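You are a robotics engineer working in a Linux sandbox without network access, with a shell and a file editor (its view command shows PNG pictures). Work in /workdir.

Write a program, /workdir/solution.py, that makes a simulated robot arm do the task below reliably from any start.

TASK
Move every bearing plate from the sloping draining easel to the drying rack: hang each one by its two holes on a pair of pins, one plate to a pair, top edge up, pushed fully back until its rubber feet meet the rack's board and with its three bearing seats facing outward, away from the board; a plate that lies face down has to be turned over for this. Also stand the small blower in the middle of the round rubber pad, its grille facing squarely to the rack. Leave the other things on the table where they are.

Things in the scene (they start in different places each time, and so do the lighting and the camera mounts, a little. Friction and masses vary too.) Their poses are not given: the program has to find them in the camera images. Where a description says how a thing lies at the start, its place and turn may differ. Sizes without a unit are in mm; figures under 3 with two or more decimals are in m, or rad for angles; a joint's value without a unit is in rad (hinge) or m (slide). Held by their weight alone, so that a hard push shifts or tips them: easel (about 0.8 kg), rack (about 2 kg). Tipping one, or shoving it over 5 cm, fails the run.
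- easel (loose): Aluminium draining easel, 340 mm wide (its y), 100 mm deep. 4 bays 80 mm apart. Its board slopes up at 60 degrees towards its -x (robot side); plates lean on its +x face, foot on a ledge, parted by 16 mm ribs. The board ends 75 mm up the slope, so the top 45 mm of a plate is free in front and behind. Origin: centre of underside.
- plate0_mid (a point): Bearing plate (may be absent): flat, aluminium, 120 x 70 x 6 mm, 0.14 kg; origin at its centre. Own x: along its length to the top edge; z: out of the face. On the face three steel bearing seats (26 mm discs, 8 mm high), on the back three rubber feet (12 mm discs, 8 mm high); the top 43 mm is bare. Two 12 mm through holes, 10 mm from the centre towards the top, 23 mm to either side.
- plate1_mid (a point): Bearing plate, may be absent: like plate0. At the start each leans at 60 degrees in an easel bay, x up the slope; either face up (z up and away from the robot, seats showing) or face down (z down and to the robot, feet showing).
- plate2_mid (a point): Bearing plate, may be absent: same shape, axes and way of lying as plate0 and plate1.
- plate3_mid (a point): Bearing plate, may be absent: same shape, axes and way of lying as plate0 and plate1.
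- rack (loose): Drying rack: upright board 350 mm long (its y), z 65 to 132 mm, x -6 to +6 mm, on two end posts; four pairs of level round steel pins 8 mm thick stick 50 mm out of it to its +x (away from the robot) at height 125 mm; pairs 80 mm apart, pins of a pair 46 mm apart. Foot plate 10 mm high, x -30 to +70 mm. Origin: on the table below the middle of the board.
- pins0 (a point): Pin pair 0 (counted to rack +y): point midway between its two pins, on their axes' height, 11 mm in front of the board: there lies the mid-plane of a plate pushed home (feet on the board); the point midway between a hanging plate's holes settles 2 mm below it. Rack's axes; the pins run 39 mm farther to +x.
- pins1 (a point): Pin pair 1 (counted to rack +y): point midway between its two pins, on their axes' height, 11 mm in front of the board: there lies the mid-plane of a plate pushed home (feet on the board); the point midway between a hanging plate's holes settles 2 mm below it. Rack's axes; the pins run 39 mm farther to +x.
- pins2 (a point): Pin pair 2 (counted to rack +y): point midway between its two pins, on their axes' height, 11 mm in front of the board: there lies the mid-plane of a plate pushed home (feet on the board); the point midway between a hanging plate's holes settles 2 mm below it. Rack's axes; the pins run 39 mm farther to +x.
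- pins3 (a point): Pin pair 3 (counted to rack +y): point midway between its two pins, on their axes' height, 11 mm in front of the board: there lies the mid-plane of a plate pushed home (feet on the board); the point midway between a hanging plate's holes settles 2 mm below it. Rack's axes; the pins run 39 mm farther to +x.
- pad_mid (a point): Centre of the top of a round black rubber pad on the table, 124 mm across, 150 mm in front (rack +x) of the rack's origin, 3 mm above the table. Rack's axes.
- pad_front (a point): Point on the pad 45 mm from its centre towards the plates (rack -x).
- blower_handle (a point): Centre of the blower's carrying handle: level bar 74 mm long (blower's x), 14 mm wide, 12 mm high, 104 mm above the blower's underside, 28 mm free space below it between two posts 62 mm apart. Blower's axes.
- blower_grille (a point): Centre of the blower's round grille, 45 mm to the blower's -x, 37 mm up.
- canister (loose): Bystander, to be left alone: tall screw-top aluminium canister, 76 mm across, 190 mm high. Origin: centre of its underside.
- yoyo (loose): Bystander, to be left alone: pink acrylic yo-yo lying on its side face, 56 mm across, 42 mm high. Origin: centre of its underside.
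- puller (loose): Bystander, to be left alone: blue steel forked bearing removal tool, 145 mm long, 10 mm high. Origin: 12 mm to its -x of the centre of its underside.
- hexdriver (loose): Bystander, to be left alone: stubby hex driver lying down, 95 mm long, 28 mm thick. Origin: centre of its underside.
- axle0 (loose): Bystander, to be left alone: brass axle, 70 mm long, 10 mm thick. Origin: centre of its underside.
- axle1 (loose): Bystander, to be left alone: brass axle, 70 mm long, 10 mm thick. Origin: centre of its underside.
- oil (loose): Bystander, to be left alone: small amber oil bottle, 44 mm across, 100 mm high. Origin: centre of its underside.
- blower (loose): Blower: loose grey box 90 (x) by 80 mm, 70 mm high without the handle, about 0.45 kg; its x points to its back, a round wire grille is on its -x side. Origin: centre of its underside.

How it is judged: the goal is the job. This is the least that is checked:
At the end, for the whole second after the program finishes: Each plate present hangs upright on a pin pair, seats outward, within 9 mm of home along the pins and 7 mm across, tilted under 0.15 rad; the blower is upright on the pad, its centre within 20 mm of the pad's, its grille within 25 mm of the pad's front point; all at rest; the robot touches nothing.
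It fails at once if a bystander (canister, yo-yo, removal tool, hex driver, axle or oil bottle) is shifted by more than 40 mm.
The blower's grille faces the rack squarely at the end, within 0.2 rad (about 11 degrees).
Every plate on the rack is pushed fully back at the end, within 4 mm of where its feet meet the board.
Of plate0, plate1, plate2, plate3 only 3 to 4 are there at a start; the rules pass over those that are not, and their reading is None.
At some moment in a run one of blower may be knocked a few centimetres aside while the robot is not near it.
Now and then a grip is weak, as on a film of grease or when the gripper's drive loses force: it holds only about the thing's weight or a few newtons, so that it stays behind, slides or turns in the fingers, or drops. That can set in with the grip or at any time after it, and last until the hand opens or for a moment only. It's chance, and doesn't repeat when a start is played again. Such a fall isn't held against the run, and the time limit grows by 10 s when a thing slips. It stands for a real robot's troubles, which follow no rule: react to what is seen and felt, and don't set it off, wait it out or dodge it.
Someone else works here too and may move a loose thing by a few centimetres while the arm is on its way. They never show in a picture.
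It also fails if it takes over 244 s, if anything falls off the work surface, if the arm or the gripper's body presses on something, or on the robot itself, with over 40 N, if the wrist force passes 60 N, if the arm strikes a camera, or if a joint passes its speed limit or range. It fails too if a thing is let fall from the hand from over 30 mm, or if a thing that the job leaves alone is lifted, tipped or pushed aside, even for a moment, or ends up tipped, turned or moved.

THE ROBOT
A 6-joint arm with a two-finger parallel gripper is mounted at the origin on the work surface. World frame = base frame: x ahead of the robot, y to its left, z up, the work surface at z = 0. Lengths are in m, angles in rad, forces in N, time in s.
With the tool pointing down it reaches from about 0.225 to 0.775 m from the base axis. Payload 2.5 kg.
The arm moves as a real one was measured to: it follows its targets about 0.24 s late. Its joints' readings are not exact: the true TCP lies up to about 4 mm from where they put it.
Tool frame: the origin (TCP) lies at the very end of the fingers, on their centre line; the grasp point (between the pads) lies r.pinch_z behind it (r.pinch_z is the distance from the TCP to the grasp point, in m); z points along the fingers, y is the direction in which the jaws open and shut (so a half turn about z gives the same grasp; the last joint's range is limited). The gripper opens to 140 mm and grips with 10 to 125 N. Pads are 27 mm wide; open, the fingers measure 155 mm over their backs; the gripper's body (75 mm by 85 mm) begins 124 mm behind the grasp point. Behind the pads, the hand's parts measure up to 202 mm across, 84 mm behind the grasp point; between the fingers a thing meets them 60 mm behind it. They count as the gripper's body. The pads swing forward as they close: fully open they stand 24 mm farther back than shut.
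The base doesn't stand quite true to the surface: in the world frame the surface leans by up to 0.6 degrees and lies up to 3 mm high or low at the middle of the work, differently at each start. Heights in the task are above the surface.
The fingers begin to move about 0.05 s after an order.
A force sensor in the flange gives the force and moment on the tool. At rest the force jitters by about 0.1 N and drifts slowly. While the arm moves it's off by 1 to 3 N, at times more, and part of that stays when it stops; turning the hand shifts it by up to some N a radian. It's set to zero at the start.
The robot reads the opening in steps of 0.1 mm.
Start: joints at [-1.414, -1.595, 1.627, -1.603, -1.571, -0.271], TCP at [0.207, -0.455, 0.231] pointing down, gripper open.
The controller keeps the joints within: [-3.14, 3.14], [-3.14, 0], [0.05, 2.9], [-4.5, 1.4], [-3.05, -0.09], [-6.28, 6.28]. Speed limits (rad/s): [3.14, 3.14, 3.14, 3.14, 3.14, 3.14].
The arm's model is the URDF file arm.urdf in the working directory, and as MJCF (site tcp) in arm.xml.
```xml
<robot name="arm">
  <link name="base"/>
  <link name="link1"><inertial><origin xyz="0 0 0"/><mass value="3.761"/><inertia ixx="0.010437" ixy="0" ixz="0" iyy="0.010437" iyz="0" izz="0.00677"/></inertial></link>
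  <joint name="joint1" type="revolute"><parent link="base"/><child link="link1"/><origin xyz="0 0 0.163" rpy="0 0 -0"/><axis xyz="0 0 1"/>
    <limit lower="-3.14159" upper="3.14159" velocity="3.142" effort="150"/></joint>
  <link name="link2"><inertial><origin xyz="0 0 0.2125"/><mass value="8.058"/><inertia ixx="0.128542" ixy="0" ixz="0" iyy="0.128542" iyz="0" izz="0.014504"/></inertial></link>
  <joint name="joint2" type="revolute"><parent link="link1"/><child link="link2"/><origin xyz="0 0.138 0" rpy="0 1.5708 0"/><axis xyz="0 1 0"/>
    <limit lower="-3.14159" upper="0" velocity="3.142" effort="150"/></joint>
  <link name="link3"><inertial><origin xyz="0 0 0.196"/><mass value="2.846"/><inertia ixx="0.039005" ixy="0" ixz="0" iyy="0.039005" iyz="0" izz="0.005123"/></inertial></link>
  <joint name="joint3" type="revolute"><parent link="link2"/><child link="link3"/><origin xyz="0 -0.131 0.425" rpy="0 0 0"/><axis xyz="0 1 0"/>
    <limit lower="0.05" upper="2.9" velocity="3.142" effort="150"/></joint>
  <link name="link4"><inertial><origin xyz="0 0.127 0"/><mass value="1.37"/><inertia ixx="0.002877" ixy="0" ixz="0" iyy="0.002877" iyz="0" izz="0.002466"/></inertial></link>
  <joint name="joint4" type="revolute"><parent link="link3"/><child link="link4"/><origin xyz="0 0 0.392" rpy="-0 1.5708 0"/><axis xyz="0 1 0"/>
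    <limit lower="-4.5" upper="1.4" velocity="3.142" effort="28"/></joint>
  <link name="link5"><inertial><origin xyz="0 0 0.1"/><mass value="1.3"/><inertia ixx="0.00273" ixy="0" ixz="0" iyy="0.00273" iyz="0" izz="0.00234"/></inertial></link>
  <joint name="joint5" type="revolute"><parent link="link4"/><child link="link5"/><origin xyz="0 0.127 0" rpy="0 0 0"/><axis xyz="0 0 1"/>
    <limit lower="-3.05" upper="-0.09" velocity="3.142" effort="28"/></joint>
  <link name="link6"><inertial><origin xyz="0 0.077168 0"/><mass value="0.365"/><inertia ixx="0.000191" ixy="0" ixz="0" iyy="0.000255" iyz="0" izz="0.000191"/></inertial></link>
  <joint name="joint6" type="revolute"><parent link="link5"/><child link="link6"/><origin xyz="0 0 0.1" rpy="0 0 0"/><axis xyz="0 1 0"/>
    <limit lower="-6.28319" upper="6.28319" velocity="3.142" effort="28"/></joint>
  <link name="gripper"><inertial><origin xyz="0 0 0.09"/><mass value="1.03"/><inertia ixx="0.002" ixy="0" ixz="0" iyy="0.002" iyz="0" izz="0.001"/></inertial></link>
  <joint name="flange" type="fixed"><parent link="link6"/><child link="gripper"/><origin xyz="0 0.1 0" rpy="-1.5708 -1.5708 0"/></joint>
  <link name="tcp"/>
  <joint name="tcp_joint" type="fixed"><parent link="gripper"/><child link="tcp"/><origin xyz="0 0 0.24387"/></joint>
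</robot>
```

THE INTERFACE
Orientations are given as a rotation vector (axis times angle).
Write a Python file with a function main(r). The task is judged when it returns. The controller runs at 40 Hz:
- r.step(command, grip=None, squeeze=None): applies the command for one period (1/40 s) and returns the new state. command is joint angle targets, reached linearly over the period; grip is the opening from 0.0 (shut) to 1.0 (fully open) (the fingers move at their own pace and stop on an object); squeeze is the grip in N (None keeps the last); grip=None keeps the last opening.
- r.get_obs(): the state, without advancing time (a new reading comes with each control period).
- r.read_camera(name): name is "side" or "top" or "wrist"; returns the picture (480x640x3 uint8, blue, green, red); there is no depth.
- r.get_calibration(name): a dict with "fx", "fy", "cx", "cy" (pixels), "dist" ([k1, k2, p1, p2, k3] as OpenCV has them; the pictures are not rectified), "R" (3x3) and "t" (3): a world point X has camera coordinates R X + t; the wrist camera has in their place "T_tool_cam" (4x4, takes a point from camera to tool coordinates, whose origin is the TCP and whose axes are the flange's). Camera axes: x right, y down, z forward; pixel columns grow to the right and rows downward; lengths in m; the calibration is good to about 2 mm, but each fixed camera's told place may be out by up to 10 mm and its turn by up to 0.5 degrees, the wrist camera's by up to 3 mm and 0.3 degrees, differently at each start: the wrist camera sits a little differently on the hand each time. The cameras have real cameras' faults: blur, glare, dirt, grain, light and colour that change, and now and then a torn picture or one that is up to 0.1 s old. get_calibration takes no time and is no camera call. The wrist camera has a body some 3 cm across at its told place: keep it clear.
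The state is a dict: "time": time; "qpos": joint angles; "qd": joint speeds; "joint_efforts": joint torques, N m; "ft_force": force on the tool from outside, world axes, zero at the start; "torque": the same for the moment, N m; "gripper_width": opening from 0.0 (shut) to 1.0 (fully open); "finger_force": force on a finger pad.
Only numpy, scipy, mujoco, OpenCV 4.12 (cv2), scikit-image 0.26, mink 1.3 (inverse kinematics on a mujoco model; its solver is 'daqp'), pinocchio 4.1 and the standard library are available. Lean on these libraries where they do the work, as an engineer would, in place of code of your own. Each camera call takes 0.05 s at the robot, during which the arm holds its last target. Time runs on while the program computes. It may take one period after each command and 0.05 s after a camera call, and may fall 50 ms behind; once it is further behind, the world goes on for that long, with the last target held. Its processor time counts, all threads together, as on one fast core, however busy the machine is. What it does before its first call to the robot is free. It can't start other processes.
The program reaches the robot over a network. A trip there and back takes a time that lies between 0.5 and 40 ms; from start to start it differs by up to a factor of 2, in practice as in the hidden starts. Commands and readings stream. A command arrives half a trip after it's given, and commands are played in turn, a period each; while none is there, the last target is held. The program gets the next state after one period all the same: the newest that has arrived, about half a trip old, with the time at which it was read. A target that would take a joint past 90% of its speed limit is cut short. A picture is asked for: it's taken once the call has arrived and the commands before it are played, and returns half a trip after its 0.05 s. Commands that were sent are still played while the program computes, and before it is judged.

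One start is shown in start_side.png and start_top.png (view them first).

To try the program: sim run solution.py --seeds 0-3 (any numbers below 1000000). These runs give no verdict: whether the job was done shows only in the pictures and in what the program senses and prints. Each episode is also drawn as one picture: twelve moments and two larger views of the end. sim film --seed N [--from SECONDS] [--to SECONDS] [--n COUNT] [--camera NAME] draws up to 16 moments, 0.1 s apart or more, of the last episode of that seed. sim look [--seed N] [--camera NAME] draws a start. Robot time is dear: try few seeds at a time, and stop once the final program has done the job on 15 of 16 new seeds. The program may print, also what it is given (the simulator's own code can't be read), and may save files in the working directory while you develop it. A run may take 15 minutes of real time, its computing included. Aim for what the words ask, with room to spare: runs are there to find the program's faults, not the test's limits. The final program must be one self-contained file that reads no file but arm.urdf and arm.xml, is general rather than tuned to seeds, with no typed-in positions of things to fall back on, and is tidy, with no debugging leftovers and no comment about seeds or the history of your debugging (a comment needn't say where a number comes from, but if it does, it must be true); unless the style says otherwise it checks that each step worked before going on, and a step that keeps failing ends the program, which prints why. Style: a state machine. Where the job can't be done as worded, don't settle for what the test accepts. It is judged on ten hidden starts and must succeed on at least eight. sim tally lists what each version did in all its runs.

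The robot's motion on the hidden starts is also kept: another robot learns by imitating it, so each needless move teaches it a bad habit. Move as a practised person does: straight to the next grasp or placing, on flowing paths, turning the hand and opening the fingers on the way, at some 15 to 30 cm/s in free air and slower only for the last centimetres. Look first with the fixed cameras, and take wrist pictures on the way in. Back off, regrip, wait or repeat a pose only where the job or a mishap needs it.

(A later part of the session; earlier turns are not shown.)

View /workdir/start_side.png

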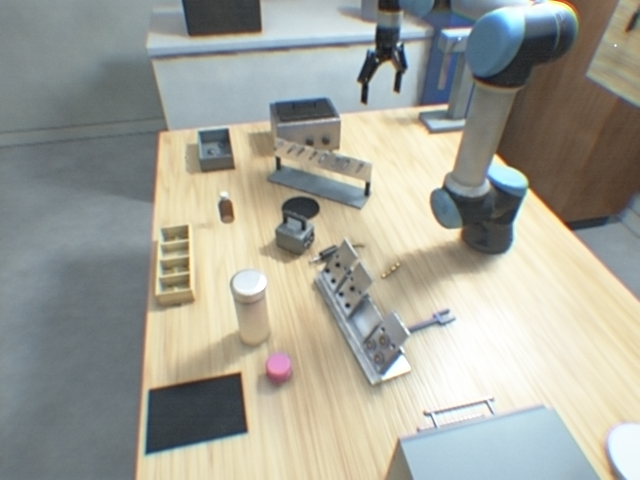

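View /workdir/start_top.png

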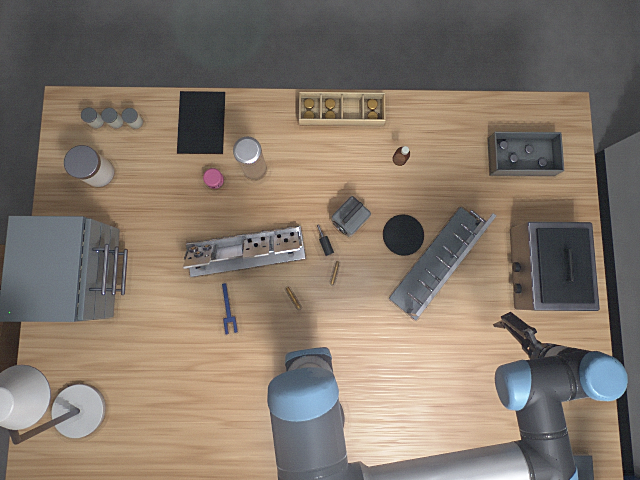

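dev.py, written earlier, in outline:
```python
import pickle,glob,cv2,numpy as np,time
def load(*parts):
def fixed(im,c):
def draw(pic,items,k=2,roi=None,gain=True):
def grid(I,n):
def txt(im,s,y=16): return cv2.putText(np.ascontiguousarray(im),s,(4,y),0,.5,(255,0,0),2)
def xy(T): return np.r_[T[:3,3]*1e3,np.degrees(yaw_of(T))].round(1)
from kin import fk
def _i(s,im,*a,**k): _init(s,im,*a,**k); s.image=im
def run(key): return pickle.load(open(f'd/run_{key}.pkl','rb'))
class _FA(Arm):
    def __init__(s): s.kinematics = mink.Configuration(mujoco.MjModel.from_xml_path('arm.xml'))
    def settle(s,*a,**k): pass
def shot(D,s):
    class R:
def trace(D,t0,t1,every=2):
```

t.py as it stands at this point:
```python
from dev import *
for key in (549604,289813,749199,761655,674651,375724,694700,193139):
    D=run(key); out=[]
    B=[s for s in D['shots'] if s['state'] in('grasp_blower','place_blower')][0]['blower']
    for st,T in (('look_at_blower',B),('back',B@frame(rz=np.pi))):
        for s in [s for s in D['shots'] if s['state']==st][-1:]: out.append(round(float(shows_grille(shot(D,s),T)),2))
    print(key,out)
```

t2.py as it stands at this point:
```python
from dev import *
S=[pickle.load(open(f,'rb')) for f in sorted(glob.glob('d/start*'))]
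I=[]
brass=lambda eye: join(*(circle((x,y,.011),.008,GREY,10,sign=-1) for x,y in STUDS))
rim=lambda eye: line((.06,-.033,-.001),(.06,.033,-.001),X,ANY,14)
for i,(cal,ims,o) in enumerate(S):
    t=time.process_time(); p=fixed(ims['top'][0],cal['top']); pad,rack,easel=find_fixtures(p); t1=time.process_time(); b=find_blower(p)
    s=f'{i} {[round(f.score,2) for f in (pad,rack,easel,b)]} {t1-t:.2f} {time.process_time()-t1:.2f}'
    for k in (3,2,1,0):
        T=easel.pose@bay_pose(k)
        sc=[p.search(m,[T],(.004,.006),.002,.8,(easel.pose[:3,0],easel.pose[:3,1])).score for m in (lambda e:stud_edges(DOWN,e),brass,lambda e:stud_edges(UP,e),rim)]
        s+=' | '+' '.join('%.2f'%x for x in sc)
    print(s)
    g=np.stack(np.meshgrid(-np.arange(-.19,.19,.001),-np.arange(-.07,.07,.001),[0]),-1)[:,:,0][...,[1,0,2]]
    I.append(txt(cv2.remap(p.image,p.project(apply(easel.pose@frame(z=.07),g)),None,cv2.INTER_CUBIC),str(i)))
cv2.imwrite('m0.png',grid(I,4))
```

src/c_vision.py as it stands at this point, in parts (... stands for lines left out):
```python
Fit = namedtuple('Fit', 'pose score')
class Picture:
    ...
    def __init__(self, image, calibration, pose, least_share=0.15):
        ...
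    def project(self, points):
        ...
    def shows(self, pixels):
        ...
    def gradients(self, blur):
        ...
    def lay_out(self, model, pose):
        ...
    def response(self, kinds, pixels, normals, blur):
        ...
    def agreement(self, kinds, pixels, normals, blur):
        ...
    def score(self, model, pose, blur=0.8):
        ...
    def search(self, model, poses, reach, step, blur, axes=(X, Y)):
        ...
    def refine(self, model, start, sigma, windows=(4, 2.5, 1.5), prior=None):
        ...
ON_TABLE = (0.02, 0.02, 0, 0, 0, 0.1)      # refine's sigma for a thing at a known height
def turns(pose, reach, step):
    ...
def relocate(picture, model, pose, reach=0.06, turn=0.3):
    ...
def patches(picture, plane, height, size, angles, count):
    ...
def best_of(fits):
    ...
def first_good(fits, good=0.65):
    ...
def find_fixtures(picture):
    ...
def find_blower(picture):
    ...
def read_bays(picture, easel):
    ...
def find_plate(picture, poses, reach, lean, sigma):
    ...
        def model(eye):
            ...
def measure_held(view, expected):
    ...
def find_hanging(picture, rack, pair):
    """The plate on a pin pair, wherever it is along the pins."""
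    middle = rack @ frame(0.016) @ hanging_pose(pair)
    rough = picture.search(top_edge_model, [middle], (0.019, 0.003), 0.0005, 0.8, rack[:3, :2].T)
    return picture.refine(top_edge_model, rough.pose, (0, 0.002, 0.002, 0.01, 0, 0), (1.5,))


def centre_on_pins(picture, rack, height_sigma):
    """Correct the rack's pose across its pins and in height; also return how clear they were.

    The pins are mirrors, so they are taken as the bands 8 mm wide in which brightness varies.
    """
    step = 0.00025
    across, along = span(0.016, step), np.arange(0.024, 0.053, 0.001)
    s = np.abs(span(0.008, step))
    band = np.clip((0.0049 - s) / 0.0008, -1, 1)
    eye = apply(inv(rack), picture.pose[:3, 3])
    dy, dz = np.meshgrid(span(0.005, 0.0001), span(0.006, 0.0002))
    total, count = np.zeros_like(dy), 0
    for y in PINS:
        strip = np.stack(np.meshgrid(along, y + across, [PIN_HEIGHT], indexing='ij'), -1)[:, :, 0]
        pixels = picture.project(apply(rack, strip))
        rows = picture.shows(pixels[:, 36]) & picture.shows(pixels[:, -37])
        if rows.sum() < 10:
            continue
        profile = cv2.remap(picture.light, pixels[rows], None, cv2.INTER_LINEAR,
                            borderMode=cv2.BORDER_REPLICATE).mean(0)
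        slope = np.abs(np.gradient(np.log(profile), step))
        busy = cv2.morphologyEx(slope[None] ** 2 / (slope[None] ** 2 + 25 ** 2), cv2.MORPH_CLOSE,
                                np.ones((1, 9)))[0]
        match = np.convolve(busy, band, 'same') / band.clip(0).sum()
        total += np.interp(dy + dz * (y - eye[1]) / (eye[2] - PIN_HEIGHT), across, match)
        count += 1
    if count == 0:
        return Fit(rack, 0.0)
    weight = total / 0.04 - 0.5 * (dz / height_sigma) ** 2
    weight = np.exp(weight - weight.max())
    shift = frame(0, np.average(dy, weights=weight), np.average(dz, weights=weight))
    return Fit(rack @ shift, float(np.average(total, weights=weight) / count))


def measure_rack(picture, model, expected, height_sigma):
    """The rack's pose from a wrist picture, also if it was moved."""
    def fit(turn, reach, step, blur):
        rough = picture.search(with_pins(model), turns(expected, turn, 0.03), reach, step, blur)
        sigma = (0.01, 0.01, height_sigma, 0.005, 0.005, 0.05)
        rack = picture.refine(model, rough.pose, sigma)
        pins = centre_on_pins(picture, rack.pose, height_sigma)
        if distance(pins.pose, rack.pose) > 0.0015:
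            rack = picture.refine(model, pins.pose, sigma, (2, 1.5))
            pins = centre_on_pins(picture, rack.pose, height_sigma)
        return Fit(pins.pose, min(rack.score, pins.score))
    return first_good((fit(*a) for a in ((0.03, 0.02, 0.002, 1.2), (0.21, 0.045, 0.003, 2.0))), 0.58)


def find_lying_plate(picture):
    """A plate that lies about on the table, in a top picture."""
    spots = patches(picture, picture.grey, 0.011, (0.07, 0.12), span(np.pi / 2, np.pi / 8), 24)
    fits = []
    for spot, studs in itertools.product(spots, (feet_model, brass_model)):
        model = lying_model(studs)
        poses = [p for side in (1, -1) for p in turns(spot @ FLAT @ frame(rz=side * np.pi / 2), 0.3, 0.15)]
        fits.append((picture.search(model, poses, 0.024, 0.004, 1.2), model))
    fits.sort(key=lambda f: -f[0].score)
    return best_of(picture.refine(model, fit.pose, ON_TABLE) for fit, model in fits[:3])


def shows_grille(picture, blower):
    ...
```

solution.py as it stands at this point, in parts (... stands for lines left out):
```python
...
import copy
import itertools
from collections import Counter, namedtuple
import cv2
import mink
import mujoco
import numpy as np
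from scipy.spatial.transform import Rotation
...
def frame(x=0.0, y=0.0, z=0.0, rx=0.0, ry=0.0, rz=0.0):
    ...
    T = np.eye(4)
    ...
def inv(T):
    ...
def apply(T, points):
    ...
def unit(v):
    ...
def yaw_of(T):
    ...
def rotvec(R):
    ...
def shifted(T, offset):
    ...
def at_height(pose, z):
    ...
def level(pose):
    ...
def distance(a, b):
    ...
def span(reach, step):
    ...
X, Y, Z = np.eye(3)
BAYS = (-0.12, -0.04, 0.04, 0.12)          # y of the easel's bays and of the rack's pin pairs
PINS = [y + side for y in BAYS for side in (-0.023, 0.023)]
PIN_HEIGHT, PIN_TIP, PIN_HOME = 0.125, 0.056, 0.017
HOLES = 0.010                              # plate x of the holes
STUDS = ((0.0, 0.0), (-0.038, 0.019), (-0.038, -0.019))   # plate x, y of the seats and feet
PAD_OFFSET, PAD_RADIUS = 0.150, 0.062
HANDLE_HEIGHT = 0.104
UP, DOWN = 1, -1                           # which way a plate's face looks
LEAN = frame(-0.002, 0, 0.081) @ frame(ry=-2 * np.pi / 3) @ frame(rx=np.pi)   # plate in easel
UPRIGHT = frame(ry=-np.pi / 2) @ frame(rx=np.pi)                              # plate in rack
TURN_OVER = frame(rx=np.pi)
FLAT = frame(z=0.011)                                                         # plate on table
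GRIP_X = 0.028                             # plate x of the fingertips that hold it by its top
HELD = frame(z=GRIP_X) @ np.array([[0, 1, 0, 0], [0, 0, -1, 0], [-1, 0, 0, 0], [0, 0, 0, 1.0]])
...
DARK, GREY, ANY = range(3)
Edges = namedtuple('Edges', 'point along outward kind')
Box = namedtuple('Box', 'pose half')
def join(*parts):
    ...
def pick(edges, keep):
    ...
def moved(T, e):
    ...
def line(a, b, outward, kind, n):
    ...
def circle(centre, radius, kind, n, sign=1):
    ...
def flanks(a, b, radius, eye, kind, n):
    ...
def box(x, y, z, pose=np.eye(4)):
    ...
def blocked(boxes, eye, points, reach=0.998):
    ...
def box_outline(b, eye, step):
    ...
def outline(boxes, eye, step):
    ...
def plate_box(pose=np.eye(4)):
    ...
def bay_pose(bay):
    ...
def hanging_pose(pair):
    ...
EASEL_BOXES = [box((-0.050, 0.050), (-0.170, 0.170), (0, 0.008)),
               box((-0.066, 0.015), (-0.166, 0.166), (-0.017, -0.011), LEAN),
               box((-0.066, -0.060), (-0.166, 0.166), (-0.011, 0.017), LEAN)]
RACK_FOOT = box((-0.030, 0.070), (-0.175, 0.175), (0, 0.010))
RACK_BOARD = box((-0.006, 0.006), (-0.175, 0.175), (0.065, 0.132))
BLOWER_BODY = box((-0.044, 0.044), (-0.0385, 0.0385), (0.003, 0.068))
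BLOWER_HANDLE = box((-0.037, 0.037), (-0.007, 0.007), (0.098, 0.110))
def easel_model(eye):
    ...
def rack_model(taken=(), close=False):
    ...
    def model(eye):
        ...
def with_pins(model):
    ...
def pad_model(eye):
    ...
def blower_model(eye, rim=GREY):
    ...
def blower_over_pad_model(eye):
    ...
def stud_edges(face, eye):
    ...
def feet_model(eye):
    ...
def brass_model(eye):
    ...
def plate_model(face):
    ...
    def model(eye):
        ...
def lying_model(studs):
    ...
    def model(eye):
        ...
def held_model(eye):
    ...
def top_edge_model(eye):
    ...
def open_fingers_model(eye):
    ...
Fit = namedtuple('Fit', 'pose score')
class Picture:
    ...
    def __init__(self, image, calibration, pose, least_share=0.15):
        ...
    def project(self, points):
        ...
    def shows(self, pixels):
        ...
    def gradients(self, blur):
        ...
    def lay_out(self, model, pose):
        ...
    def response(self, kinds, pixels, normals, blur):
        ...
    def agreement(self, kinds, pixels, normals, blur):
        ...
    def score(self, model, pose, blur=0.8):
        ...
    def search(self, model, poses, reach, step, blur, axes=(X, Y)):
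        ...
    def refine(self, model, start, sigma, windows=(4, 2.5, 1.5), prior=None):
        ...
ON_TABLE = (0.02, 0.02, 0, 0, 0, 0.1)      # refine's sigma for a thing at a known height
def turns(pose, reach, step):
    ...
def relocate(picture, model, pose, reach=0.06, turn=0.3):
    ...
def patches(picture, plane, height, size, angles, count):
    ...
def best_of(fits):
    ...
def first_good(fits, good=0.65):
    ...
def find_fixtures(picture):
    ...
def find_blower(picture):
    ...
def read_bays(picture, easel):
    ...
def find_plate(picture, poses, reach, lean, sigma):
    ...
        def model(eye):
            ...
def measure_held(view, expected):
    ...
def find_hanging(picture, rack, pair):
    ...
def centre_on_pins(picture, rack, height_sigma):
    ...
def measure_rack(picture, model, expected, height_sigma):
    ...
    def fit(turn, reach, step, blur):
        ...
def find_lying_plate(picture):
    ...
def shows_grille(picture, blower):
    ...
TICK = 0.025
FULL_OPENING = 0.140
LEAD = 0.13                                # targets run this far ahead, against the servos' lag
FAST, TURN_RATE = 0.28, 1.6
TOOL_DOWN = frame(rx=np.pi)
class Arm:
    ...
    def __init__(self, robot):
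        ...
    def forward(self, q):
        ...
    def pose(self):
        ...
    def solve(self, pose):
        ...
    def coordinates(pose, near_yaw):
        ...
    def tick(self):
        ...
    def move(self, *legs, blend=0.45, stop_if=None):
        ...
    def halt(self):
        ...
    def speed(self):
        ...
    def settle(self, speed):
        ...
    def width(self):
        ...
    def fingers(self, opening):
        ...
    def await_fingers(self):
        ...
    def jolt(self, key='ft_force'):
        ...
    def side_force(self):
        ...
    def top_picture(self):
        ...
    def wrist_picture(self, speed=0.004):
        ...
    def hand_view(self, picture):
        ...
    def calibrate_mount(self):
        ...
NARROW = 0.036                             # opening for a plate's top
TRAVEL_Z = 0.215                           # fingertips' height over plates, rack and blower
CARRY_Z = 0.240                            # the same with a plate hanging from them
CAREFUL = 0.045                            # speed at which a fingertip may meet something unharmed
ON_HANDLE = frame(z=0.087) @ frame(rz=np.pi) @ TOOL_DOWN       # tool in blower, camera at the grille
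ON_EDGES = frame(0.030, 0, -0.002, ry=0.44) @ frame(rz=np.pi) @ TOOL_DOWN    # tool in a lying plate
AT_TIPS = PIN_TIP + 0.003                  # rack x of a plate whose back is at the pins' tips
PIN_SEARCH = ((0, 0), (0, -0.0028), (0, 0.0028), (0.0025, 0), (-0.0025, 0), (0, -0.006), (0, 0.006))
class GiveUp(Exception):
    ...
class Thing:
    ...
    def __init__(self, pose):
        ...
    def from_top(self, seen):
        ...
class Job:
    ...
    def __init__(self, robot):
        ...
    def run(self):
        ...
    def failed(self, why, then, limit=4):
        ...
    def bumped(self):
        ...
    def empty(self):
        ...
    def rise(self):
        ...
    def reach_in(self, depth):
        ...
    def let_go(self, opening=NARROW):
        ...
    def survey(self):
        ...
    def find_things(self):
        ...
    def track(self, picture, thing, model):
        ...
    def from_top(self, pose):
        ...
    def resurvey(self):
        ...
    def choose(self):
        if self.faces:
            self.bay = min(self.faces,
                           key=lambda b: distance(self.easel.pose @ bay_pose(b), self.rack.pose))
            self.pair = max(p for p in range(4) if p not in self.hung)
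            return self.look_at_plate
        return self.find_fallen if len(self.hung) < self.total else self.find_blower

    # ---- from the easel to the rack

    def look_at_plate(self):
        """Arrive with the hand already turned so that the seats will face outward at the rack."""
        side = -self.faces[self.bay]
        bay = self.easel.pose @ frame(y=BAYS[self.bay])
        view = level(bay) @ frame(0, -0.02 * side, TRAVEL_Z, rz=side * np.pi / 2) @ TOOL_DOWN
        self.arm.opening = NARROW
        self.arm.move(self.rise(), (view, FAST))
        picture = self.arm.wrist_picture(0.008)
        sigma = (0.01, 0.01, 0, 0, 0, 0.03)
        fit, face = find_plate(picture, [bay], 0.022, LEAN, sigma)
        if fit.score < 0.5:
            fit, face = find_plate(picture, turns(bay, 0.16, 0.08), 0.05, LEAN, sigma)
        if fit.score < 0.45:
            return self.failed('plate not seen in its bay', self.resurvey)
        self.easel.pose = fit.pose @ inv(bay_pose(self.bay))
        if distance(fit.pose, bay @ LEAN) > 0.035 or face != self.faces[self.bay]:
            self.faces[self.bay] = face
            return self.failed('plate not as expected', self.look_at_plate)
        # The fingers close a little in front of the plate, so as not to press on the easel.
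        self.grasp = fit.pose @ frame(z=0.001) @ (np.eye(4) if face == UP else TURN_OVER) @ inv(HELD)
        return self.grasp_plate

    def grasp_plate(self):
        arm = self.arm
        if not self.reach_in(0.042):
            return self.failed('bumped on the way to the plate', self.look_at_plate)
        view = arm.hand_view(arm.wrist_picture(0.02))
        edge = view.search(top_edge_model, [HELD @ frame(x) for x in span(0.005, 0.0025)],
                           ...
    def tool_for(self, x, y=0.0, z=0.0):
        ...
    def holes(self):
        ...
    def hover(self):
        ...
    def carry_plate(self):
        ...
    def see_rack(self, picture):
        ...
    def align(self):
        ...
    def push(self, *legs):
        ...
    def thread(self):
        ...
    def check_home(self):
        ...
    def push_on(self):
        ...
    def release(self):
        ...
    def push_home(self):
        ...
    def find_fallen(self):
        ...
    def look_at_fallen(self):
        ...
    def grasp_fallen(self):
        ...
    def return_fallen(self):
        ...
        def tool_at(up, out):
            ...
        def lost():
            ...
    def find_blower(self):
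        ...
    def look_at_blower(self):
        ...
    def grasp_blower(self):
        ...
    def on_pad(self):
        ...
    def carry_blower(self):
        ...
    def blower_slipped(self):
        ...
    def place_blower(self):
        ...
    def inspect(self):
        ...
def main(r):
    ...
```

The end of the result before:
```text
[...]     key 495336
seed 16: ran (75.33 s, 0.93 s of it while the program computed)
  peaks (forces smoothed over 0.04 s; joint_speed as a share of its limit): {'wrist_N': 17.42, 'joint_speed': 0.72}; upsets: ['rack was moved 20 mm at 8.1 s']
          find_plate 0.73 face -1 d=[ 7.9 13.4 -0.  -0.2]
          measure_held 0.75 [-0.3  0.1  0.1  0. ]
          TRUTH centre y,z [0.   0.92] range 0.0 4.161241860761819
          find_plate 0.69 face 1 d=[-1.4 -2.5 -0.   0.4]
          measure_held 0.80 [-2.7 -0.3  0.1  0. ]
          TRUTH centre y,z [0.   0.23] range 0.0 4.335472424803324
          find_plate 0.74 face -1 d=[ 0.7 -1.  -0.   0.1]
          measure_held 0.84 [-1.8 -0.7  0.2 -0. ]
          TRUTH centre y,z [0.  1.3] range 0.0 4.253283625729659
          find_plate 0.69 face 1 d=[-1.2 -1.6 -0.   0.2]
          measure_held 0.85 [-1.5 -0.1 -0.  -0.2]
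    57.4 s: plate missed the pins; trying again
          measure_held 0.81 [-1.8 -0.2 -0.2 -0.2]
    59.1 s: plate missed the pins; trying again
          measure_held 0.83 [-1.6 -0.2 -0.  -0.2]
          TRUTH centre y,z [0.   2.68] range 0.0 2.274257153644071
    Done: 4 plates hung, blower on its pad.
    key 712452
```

```bash
cd /workdir; cat > ds.py <<'E'
from dev import *
KEYS=(674651,375724,694700,193139,749199,695678,593808,333298,771863,403216,495336,712452)
BAD={(695678,3),(593808,3),(403216,2),(712452,3)}
def dataset():
    S=[]
    for key in KEYS:
        D=run(key)
        for i,(t,rack,held,pair,c) in enumerate(D['truth']):
            if (key,i) in BAD: continue
            sh=[s for s in D['shots'] if s['obs']['time']<t and s['cam']=='wrist']
            g=[k for k,s in enumerate(sh) if s['state']=='look_at_plate'][-1]
            al=[s for s in sh[g:] if s['state']=='align']; s=al[0] if key!=674651 else al[-1]
            tool=rack@frame(.03,BAYS[pair]+c[0],PIN_HEIGHT-HOLES+c[1])@UPRIGHT@inv(held)
            gr=[x for x in sh[g:] if x['state']=='grasp_plate']
            S.append(dict(key=key,i=i,p=shot(D,s),v=fa.hand_view(shot(D,s)),s=s,tool=tool,pair=pair,rack=rack,held=held,face=sh[g]['faces'][sh[g]['bay']],
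                          g=fa.hand_view(shot(D,gr[0])) if gr else None,look=shot(D,sh[g]),ls=sh[g],grasp=s['grasp']))
    return S
E
cat > t.py <<'E'
from ds import *
S=dataset(); R=[]
for d in S:
    s=d['s']; p=d['p']; m=rack_model(s['hung'],True); pin=np.array([.04,BAYS[d['pair']],PIN_HEIGHT])
    f=measure_rack(p,m,level(s['rack']),.004); start=level(f.pose)
    e=p.refine(m,start,(.01,.01,.01,.005,.005,.05))
    pz=centre_on_pins(p,e.pose,.01); pz0=centre_on_pins(p,start,.01)
    h=measure_held(d['v'],HELD@frame(-.002)); hole=apply(d['tool']@h.pose,HOLES*X)[2]
    zs=[apply(T.pose,pin)[2] for T in (e,pz,pz0)]
    gd=gn=np.nan
    if d['g'] is not None:
        v=d['g']; r=v.search(top_edge_model,[HELD@frame(x) for x in span(.005,.0025)],(.005,.006),.0005,.8)
        r=v.search(held_model,[r.pose@frame(x) for x in span(.006,.001)],(.002,.001),.0003,.8)
        g=v.refine(held_model,r.pose,(.005,.005,.003,0,.01,.01),(2,1.5,1.5)); gd=xy(inv(HELD)@g.pose)[0]; gn=apply(g.pose,.06*X)[1]*1e3*d['face']
    R.append([*(np.array(zs)-hole)*1e3]); print(d['key'],d['pair'],d['face'],'pin z',(np.array(zs)*1e3-125).round(1),'err',np.round(R[-1],1),'tilt',np.degrees(e.pose[2,:2]).round(2),'held',xy(inv(HELD)@h.pose)[[0,3]],'grasp',gd,round(gn,1),'tool-18',round(d['tool'][2,3]*1e3-143,1))
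print(np.mean(R,0),np.std(R,0))
E
OMP_NUM_THREADS=1 python t.py
```

```text
674651 3 -1 pin z [-7.5 -4.  -3.9] err [-3.5  0.   0.1] tilt [0.37 0.03] held [-3.1 -0.4] grasp nan nan tool-18 -0.9
674651 2 1 pin z [-7.2 -4.  -4. ] err [-4.  -0.9 -0.8] tilt [ 0.35 -0.03] held [-2.3  0.2] grasp nan nan tool-18 -0.8
674651 1 -1 pin z [-5.2 -4.2 -4.1] err [-1.6 -0.6 -0.5] tilt [ 0.04 -0.15] held [-1.3 -0.4] grasp nan nan tool-18 -2.3
674651 0 1 pin z [-4.6 -4.9 -5.5] err [-1.1 -1.3 -1.9] tilt [ 0.06 -0.09] held [-1.5  0.2] grasp nan nan tool-18 -2.1
375724 3 1 pin z [-7.7 -4.5 -4.3] err [-3.5 -0.2 -0. ] tilt [0.76 0.02] held [-4.9 -0.1] grasp nan nan tool-18 0.7
375724 2 1 pin z [-5.9 -4.2 -4. ] err [-0.6  1.1  1.2] tilt [ 0.46 -0.03] held [-6.4 -0.1] grasp nan nan tool-18 1.1
375724 1 -1 pin z [-5.  -4.  -3.9] err [-0.6  0.4  0.5] tilt [ 0.4  -0.04] held [-5.6 -0.5] grasp nan nan tool-18 1.2
375724 0 -1 pin z [-4.2 -2.8 -2.6] err [-0.3  1.1  1.2] tilt [0.35 0.09] held [-5.8 -0.4] grasp nan nan tool-18 1.9
694700 3 -1 pin z [-4.1  0.4  0.7] err [-4.1  0.3  0.6] tilt [0.67 0.13] held [-2.3 -0.2] grasp nan nan tool-18 2.4
694700 2 1 pin z [-3.9  1.4  2. ] err [-4.   1.2  1.8] tilt [0.62 0.08] held [-1.8  0.1] grasp nan nan tool-18 2.0
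694700 1 1 pin z [-3.   0.9  1.6] err [-3.1  0.9  1.5] tilt [0.46 0.28] held [-1.3 -0.1] grasp nan nan tool-18 1.3
193139 3 1 pin z [-5.5 -1.7 -2.1] err [-2.1  1.7  1.3] tilt [0.7  0.13] held [-4.   0.6] grasp nan nan tool-18 0.6
193139 2 -1 pin z [-5.1 -1.  -1.1] err [-3.9  0.2  0. ] tilt [ 0.64 -0.06] held [-2.2 -0.7] grasp nan nan tool-18 1.0
193139 1 1 pin z [-3.4 -1.9 -1.9] err [0.6 2.1 2.1] tilt [ 0.39 -0.06] held [-3.4  0.2] grasp nan nan tool-18 -0.6
193139 0 -1 pin z [-1.4 -0.7 -2.4] err [ 0.6  1.2 -0.4] tilt [ 0.2  -0.16] held [-3.5 -1. ] grasp nan nan tool-18 1.5
749199 3 -1 pin z [-6.2 -1.5 -1. ] err [-5.2 -0.5  0. ] tilt [ 0.43 -0.04] held [-2.8 -0.6] grasp -2.3 2.9 tool-18 1.8
749199 2 1 pin z [-4.9 -1.1 -1.1] err [-5.1 -1.3 -1.3] tilt [0.26 0.04] held [-2.5  0.3] grasp -6.2 0.7 tool-18 2.7
749199 1 -1 pin z [-2.7 -1.5 -1.4] err [-6.1 -4.9 -4.8] tilt [-0.03 -0.06] held [-3.8 -0.1] grasp -3.7 2.7 tool-18 7.3
749199 0 1 pin z [-3.2 -3.2 -3.6] err [-2.8 -2.7 -3.2] tilt [ 0.06 -0.22] held [-3.1 -0.1] grasp -5.5 2.8 tool-18 2.6
695678 3 1 pin z [-4.5 -0.1 -0.2] err [-4.5 -0.1 -0.2] tilt [0.46 0.07] held [-1.   0.1] grasp 0.0 0.6 tool-18 1.0
695678 2 -1 pin z [-4.6  0.5  0.8] err [-3.3  1.9  2.2] tilt [0.48 0.02] held [-1.4 -1. ] grasp -0.7 -0.0 tool-18 0.1
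695678 1 -1 pin z [-3.8 -0.   0.3] err [-3.5  0.3  0.7] tilt [0.4  0.24] held [ 0.6 -0.2] grasp 0.4 -0.3 tool-18 -0.9
593808 3 1 pin z [-8.1 -3.  -2.9] err [-4.5  0.5  0.7] tilt [0.44 0.23] held [-5.9 -0.2] grasp -6.4 2.8 tool-18 2.3
593808 2 1 pin z [-8.1 -3.2 -3. ] err [-4.9  0.   0.2] tilt [0.46 0.03] held [-6.4 -0.1] grasp -5.9 3.0 tool-18 3.2
593808 1 -1 pin z [-5.2 -2.3 -2.2] err [0.7 3.6 3.7] tilt [ 0.09 -0.17] held [-8.5 -0.6] grasp -6.2 5.0 tool-18 2.7
333298 3 1 pin z [-2.7 -0.1 -0.7] err [-4.2 -1.6 -2.2] tilt [ 0.7  -0.06] held [-1.4 -0. ] grasp -3.9 1.9 tool-18 2.9
333298 2 -1 pin z [-3.1  1.1 -1. ] err [-5.1 -0.9 -3. ] tilt [ 0.83 -0.14] held [-2.1 -0.1] grasp -2.9 2.6 tool-18 4.1
333298 1 -1 pin z [-0.8  2.   0.3] err [-2.9 -0.1 -1.8] tilt [ 0.6  -0.35] held [-3. -0.] grasp -2.3 3.0 tool-18 5.1
771863 3 -1 pin z [-4.7 -0.7 -0.6] err [-2.5  1.5  1.6] tilt [0.4  0.12] held [-3.1 -0.4] grasp -2.0 0.9 tool-18 0.9
771863 2 1 pin z [-5.7 -1.6 -1.2] err [-4.1 -0.1  0.4] tilt [ 0.27 -0.1 ] held [-2.4  0.2] grasp -2.5 -0.3 tool-18 0.8
771863 1 -1 pin z [-4.8 -1.1 -0. ] err [-0.6  3.   4.1] tilt [ 0.17 -0.03] held [-3.5 -0.9] grasp -1.0 1.1 tool-18 -0.7
771863 0 1 pin z [-3.5 -3.5 -1.6] err [-1.9 -1.9 -0. ] tilt [ 0.01 -0.11] held [-1.  -0.2] grasp -0.8 -0.2 tool-18 -0.5
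403216 3 1 pin z [-4.6 -2.3 -2.2] err [-4.7 -2.3 -2.3] tilt [ 0.33 -0.19] held [-1.9  0.5] grasp 5.6 3.1 tool-18 2.0
403216 2 1 pin z [-4.7 -0.5 -0.4] err [-5.5 -1.3 -1.2] tilt [ 0.43 -0.03] held [-2.4  0. ] grasp 8.1 2.2 tool-18 3.1
403216 0 -1 pin z [-5.8 -2.6 -0.1] err [-7.6 -4.4 -1.8] tilt [ 0.38 -0.31] held [-3.1 -0.1] grasp -3.8 3.1 tool-18 4.9
495336 3 1 pin z [-7.6 -6.6 -6.7] err [-1.1 -0.1 -0.3] tilt [0.38 0.21] held [-5.5  0.8] grasp -6.1 2.0 tool-18 -1.0
495336 2 -1 pin z [-9.4 -8.7 -7.3] err [-2.6 -1.8 -0.5] tilt [0.7  0.06] held [-4.7 -0. ] grasp -1.6 1.8 tool-18 -2.1
495336 1 1 pin z [-7.7 -6.7 -8. ] err [-1.1 -0.2 -1.5] tilt [0.53 0.35] held [-4.2  0.9] grasp -6.5 1.0 tool-18 -2.4
495336 0 -1 pin z [-9.2 -8.7 -7.6] err [-3.3 -2.7 -1.7] tilt [0.52 0.19] held [-2.5 -0.3] grasp 4.0 0.7 tool-18 -3.5
712452 3 -1 pin z [-1.7  3.   4.1] err [-4.8 -0.2  0.9] tilt [ 0.33 -0.04] held [-0.4  0. ] grasp -0.9 1.3 tool-18 3.5
712452 2 1 pin z [-1.5  3.   3.1] err [-3.1  1.3  1.5] tilt [ 0.33 -0.16] held [-2.7  0. ] grasp -0.5 0.4 tool-18 4.4
712452 1 -1 pin z [0.1 3.6 3.9] err [-2.4  1.2  1.4] tilt [ 0.27 -0.12] held [-1.9 -0. ] grasp -1.3 1.5 tool-18 4.3
[-3.0448 -0.1502 -0.0332] [1.8967 1.7235 1.7672]
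```

```bash
cd /workdir; python - <<'E'
s=open('src/c_vision.py').read()
a=s.index("def measure_rack"); b=s.index("def find_lying_plate")
s=s[:a]+'''def measure_rack(picture, model, expected, height_sigma):
    """The rack's pose from a wrist picture, also if it was moved. Its height is from the pins alone."""
    def fit(turn, reach, step, blur):
        pins = picture.search(with_pins(model), turns(expected, turn, 0.03), reach, step, blur)
        for windows in ((4, 2.5), (2, 1.5)):
            rack = picture.refine(model, pins.pose, (0.01, 0.01, 0, 0.002, 0.002, 0.05), windows)
            pins = centre_on_pins(picture, rack.pose, expected[2, 3], height_sigma)
        return Fit(pins.pose, min(rack.score, pins.score))
    return first_good((fit(*a) for a in ((0.03, 0.02, 0.002, 1.2), (0.21, 0.045, 0.003, 2.0))), 0.58)


'''+s[b:]
s=s.replace("def centre_on_pins(picture, rack, height_sigma)","def centre_on_pins(picture, rack, height, height_sigma)").replace("0.5 * (dz / height_sigma) ** 2","0.5 * ((rack[2, 3] + dz - height) / height_sigma) ** 2")
s=s.replace("span(0.006, 0.0002))","span(0.008, 0.0002))")
open('src/c_vision.py','w').write(s)
E
cat > t.py <<'E'
from ds import *
import dev
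S=dataset(); prev={}
for d in S:
    s=d['s']; m=rack_model(s['hung'],True); pin=np.array([.04,BAYS[d['pair']],PIN_HEIGHT])
    ex=level(s['rack']); ex[2,3]=0; sig=.004
    if d['key'] in prev:
        ex[2,3]=prev[d['key']][2,3]; ex[:3,:3]=prev[d['key']][:3,:3]@frame(rz=yaw_of(ex)-yaw_of(prev[d['key']]))[:3,:3]; sig=.0008
    f=measure_rack(d['p'],m,ex,sig); prev[d['key']]=f.pose; d['pz']=apply(f.pose,pin)[2]; d['f']=f
    print(d['key'],d['pair'],'%.2f'%f.score,round(d['pz']*1e3-125,1),np.degrees(f.pose[2,:2]).round(2),(apply(inv(d['rack']),apply(f.pose,pin))-pin)[:2]*1e3,'true d',round((d['pz']-d['tool'][2,3]+.018)*1e3,1))
pickle.dump([(d['key'],d['i'],d['pz']) for d in S],open('d/pz.pkl','wb'))
E
OMP_NUM_THREADS=1 python t.py
cat > t2.py <<'E'
from ds import *
import itertools
S=dataset()
for d,(k,i,z) in zip(S,pickle.load(open('d/pz.pkl','rb'))): d['pz']=z
S=[d for d in S if (d['key'],d['i'])!=(749199,2)]
def mk(near,far,rf,seat,bottom):
    def m(eye):
        s=np.sign(eye[1]); x,y=-.038,s*.019; P=[]
        for k in near: P.append(line((.06,s*.035,-.0018),(.06,s*.035,.0018),s*Y,k,6//len(near)))
        for k in far: P.append(line((.06,-s*.03485,0.0003),(.06,-s*.03485,.0018),-s*Y,k,6//len(far)))
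        if bottom: P.append(line((-.06,s*.035,-.002),(-.06,s*.035,.002),s*Y,ANY,3))
        P+=[line((0.060, s * 0.018, z), (0.060, s * 0.033, z), np.sign(z) * Z, ANY, 3) for z in (0.003, -0.003)]
        P.append(flanks((x, y, -0.0045), (x, y, -0.010), rf, eye, DARK, 5)); P.append(line((x, y - 0.004, -0.011), (x, y + 0.004, -0.011), -Z, DARK, 4))
        if seat: e=flanks((x, y, 0.0065), (x, y, 0.010), 0.013, eye, ANY, 3); P.append(pick(e,e.outward[:,1]*s>0))
        return join(*P)
    return m
res=[]
for gam in (1,2.2):
  for d in S:
    v=d['v']; v._gradients={}
    if gam!=1: v.light=v.light**gam; v.level=cv2.blur(cv2.blur(v.light,(9,9)),(9,9))*gam*.8
  for near,far,st,sd in itertools.product(([ANY],[ANY,GREY]),([ANY],[ANY,GREY]),(.003,.01),(.002,.005)):
    m=mk(near,far,.0055,1,1); E=[]
    for d in S:
        f=d['v'].refine(m,d['held'],(sd,.005,.001,0,.005,st),(2,1.5,1.5),prior=HELD@frame(-.003))
        E.append((d['pz']-apply(d['tool']@f.pose,HOLES*X)[2])*1e3)
    E=np.array(E); res.append((E.std().round(2),gam,near,far,st,sd,E.mean().round(2),E.round(1).tolist()))
res.sort(key=lambda r:r[0])
for r in res[:4]: print(*r)
for r in res[4:]: print(*r[:-1])
E
OMP_NUM_THREADS=1 python t2.py
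```

```text
674651 3 0.78 -3.8 [-0.4  -0.15] [0.1258 0.0489] true d -3.0
674651 2 0.80 -3.8 [-0.27 -0.17] [-0.1479  0.0256] true d -3.0
674651 1 0.73 -3.6 [-0.24 -0.2 ] [ 0.2772 -0.0372] true d -1.4
674651 0 0.77 -3.1 [-0.18 -0.33] [ 0.5006 -0.2848] true d -0.9
375724 3 0.80 -3.7 [-0.01  0.01] [ 0.6561 -0.0585] true d -4.4
375724 2 0.82 -3.8 [ 0.13 -0.  ] [ 0.1391 -0.1057] true d -4.9
375724 1 0.71 -3.8 [ 0.21 -0.03] [ 0.3842 -0.1002] true d -5.0
375724 0 0.68 -3.7 [0.33 0.02] [ 0.432  -0.4505] true d -5.6
694700 3 0.70 0.6 [-0.02 -0.04] [-0.6438 -0.0484] true d -1.8
694700 2 0.73 0.7 [-0.05 -0.04] [-0.5293 -0.0302] true d -1.3
694700 1 0.65 0.8 [-0.12  0.07] [-0.3753  0.0133] true d -0.5
193139 3 0.81 -1.9 [0.13 0.01] [ 0.0388 -0.0666] true d -2.5
193139 2 0.83 -1.6 [0.21 0.02] [ 0.2068 -0.0314] true d -2.5
193139 1 0.74 -1.7 [0.19 0.05] [ 0.4059 -0.0916] true d -1.1
193139 0 0.77 -1.5 [ 0.24 -0.07] [ 0.6017 -0.5022] true d -3.0
749199 3 0.79 -0.9 [-0.18  0.04] [16.9931  0.7787] true d -2.6
749199 2 0.84 -1.0 [-0.27  0.05] [3.6119 0.7784] true d -3.7
749199 1 0.73 -1.1 [-0.29  0.04] [3.8758 0.3355] true d -8.3
749199 0 0.77 -0.9 [-0.27 -0.04] [4.2624 0.6805] true d -3.5
695678 3 0.76 0.0 [-0.17  0.01] [0.7001 0.2287] true d -1.0
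695678 2 0.82 0.1 [-0.3   0.04] [0.1962 0.692 ] true d 0.0
695678 1 0.78 0.1 [-0.24  0.12] [0.501  0.6484] true d 1.0
593808 3 0.72 -2.8 [-0.36 -0.03] [ 1.0054 -0.2402] true d -5.2
593808 2 0.80 -2.9 [-0.3 -0. ] [0.1721 0.0891] true d -6.1
593808 1 0.73 -2.7 [-0.31  0.05] [ 0.2473 -0.4018] true d -5.4
333298 3 0.74 -0.2 [ 0.18 -0.01] [0.8813 0.9025] true d -3.2
333298 2 0.85 -0.3 [ 0.36 -0.07] [2.8058 0.5044] true d -4.3
333298 1 0.74 0.2 [ 0.5  -0.22] [1.9851 0.6241] true d -4.9
771863 3 0.77 -0.7 [-0.3  -0.09] [0.9191 0.4186] true d -1.6
771863 2 0.81 -0.9 [-0.53 -0.1 ] [0.2302 0.3447] true d -1.8
771863 1 0.77 -0.7 [-0.57 -0.09] [ 0.4358 -0.0106] true d 0.0
771863 0 0.81 -0.4 [-0.49 -0.11] [ 0.8729 -0.1771] true d 0.1
403216 3 0.68 -1.8 [-0.32 -0.12] [3.4476 0.1506] true d -3.9
403216 2 0.75 -1.2 [-0.2  -0.12] [3.3121 0.246 ] true d -4.3
403216 0 0.73 -0.4 [-0.23 -0.31] [2.7864 0.6543] true d -5.4
495336 3 0.64 -6.4 [-0.27 -0.06] [1.1493 0.5673] true d -5.4
495336 2 0.72 -6.5 [ 0.02 -0.06] [0.6702 0.6088] true d -4.4
495336 1 0.66 -6.5 [0.29 0.04] [-0.0173  0.6715] true d -4.2
495336 0 0.71 -6.7 [0.4  0.11] [1.0012 0.5406] true d -3.2
712452 3 0.68 3.6 [ 0.15 -0.01] [0.1299 1.0089] true d 0.1
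712452 2 0.83 3.3 [-0.11  0.02] [-0.0798  0.2937] true d -1.1
712452 1 0.74 3.3 [-0.13  0.05] [-0.1697 -0.5723] true d -1.0
1.22 1 [2, 1] [2, 1] 0.01 0.005 0.12 [-0.0, -0.7, -0.1, 0.5, 0.4, 1.3, 0.8, -0.1, 0.2, -0.3, 0.9, 1.7, -0.4, 2.1, 0.2, -0.4, -1.2, -0.9, -0.3, 1.2, 0.4, 0.4, 0.1, 2.2, -1.9, -2.6, -1.6, 1.3, 0.4, 3.1, 1.0, -1.5, -2.0, -2.3, 0.2, 0.4, 0.1, -0.6, 0.4, 1.5, 0.9]
1.22 2.2 [2, 1] [2, 1] 0.01 0.005 0.11 [-0.1, -0.8, -0.1, 0.7, 0.3, 1.3, 0.8, -0.0, 0.4, -0.8, 0.6, 1.7, -0.4, 2.1, 0.5, -0.4, -1.2, -0.5, -0.2, 1.2, 0.4, 0.4, 0.2, 1.6, -2.0, -2.7, -1.8, 1.3, 0.5, 3.1, 1.2, -1.6, -2.1, -2.1, 0.2, 0.4, 0.1, -0.4, 0.4, 1.6, 0.9]
1.23 2.2 [2, 1] [2, 1] 0.01 0.002 0.17 [0.0, -0.7, 0.1, 0.8, -0.2, 0.6, 0.5, -0.4, 0.7, 0.9, 2.3, 1.5, -0.3, 2.0, 0.3, -0.2, -1.1, -0.5, -0.0, 1.4, 1.6, 0.1, -0.4, -0.1, -1.9, -2.4, -1.7, 1.3, 0.7, 3.1, 1.4, -1.5, -2.0, -2.2, -0.2, 0.2, -0.1, -0.3, 0.6, 1.6, 1.2]
1.25 2.2 [2] [2, 1] 0.003 0.002 0.11 [-0.0, -0.5, 0.0, 1.0, 0.0, 1.1, 0.4, -0.1, 0.5, 1.1, 2.1, 1.8, -1.1, 2.2, -2.0, -0.1, -0.9, -0.4, 0.2, -0.9, 0.6, 0.4, -0.1, -0.0, -1.8, -2.6, -1.7, 1.2, 0.9, 1.6, 1.5, -1.6, -1.9, -2.1, 0.7, 0.2, 1.9, -0.5, 0.8, 1.7, 1.3]
1.26 1 [2] [2, 1] 0.01 0.002 0.25
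1.26 1 [2, 1] [2, 1] 0.01 0.002 0.14
1.27 1 [2] [2, 1] 0.01 0.005 0.25
1.27 2.2 [2] [2, 1] 0.01 0.005 0.27
1.28 1 [2] [2, 1] 0.003 0.002 0.09
1.28 2.2 [2] [2, 1] 0.01 0.002 0.28
1.32 2.2 [2, 1] [2, 1] 0.003 0.002 0.06
1.34 1 [2, 1] [2] 0.01 0.002 0.16
1.34 1 [2, 1] [2, 1] 0.003 0.002 0.04
1.35 1 [2, 1] [2] 0.01 0.005 0.14
1.35 2.2 [2] [2, 1] 0.003 0.005 0.1
1.36 2.2 [2, 1] [2] 0.01 0.002 0.19
1.38 1 [2] [2] 0.01 0.002 0.29
1.38 1 [2] [2, 1] 0.003 0.005 0.1
1.39 2.2 [2, 1] [2] 0.01 0.005 0.2
1.4 1 [2] [2] 0.003 0.002 0.14
1.41 1 [2] [2] 0.01 0.005 0.29
1.41 2.2 [2] [2] 0.003 0.002 0.19
1.41 2.2 [2] [2] 0.01 0.002 0.35
1.43 2.2 [2, 1] [2, 1] 0.003 0.005 0.02
1.45 1 [2, 1] [2] 0.003 0.002 0.05
1.45 2.2 [2] [2] 0.01 0.005 0.37
1.46 1 [2, 1] [2, 1] 0.003 0.005 0.01
1.47 2.2 [2, 1] [2] 0.003 0.002 0.1
1.51 1 [2] [2] 0.003 0.005 0.18
1.52 2.2 [2] [2] 0.003 0.005 0.21
1.6 1 [2, 1] [2] 0.003 0.005 0.07
1.62 2.2 [2, 1] [2] 0.003 0.005 0.09
```

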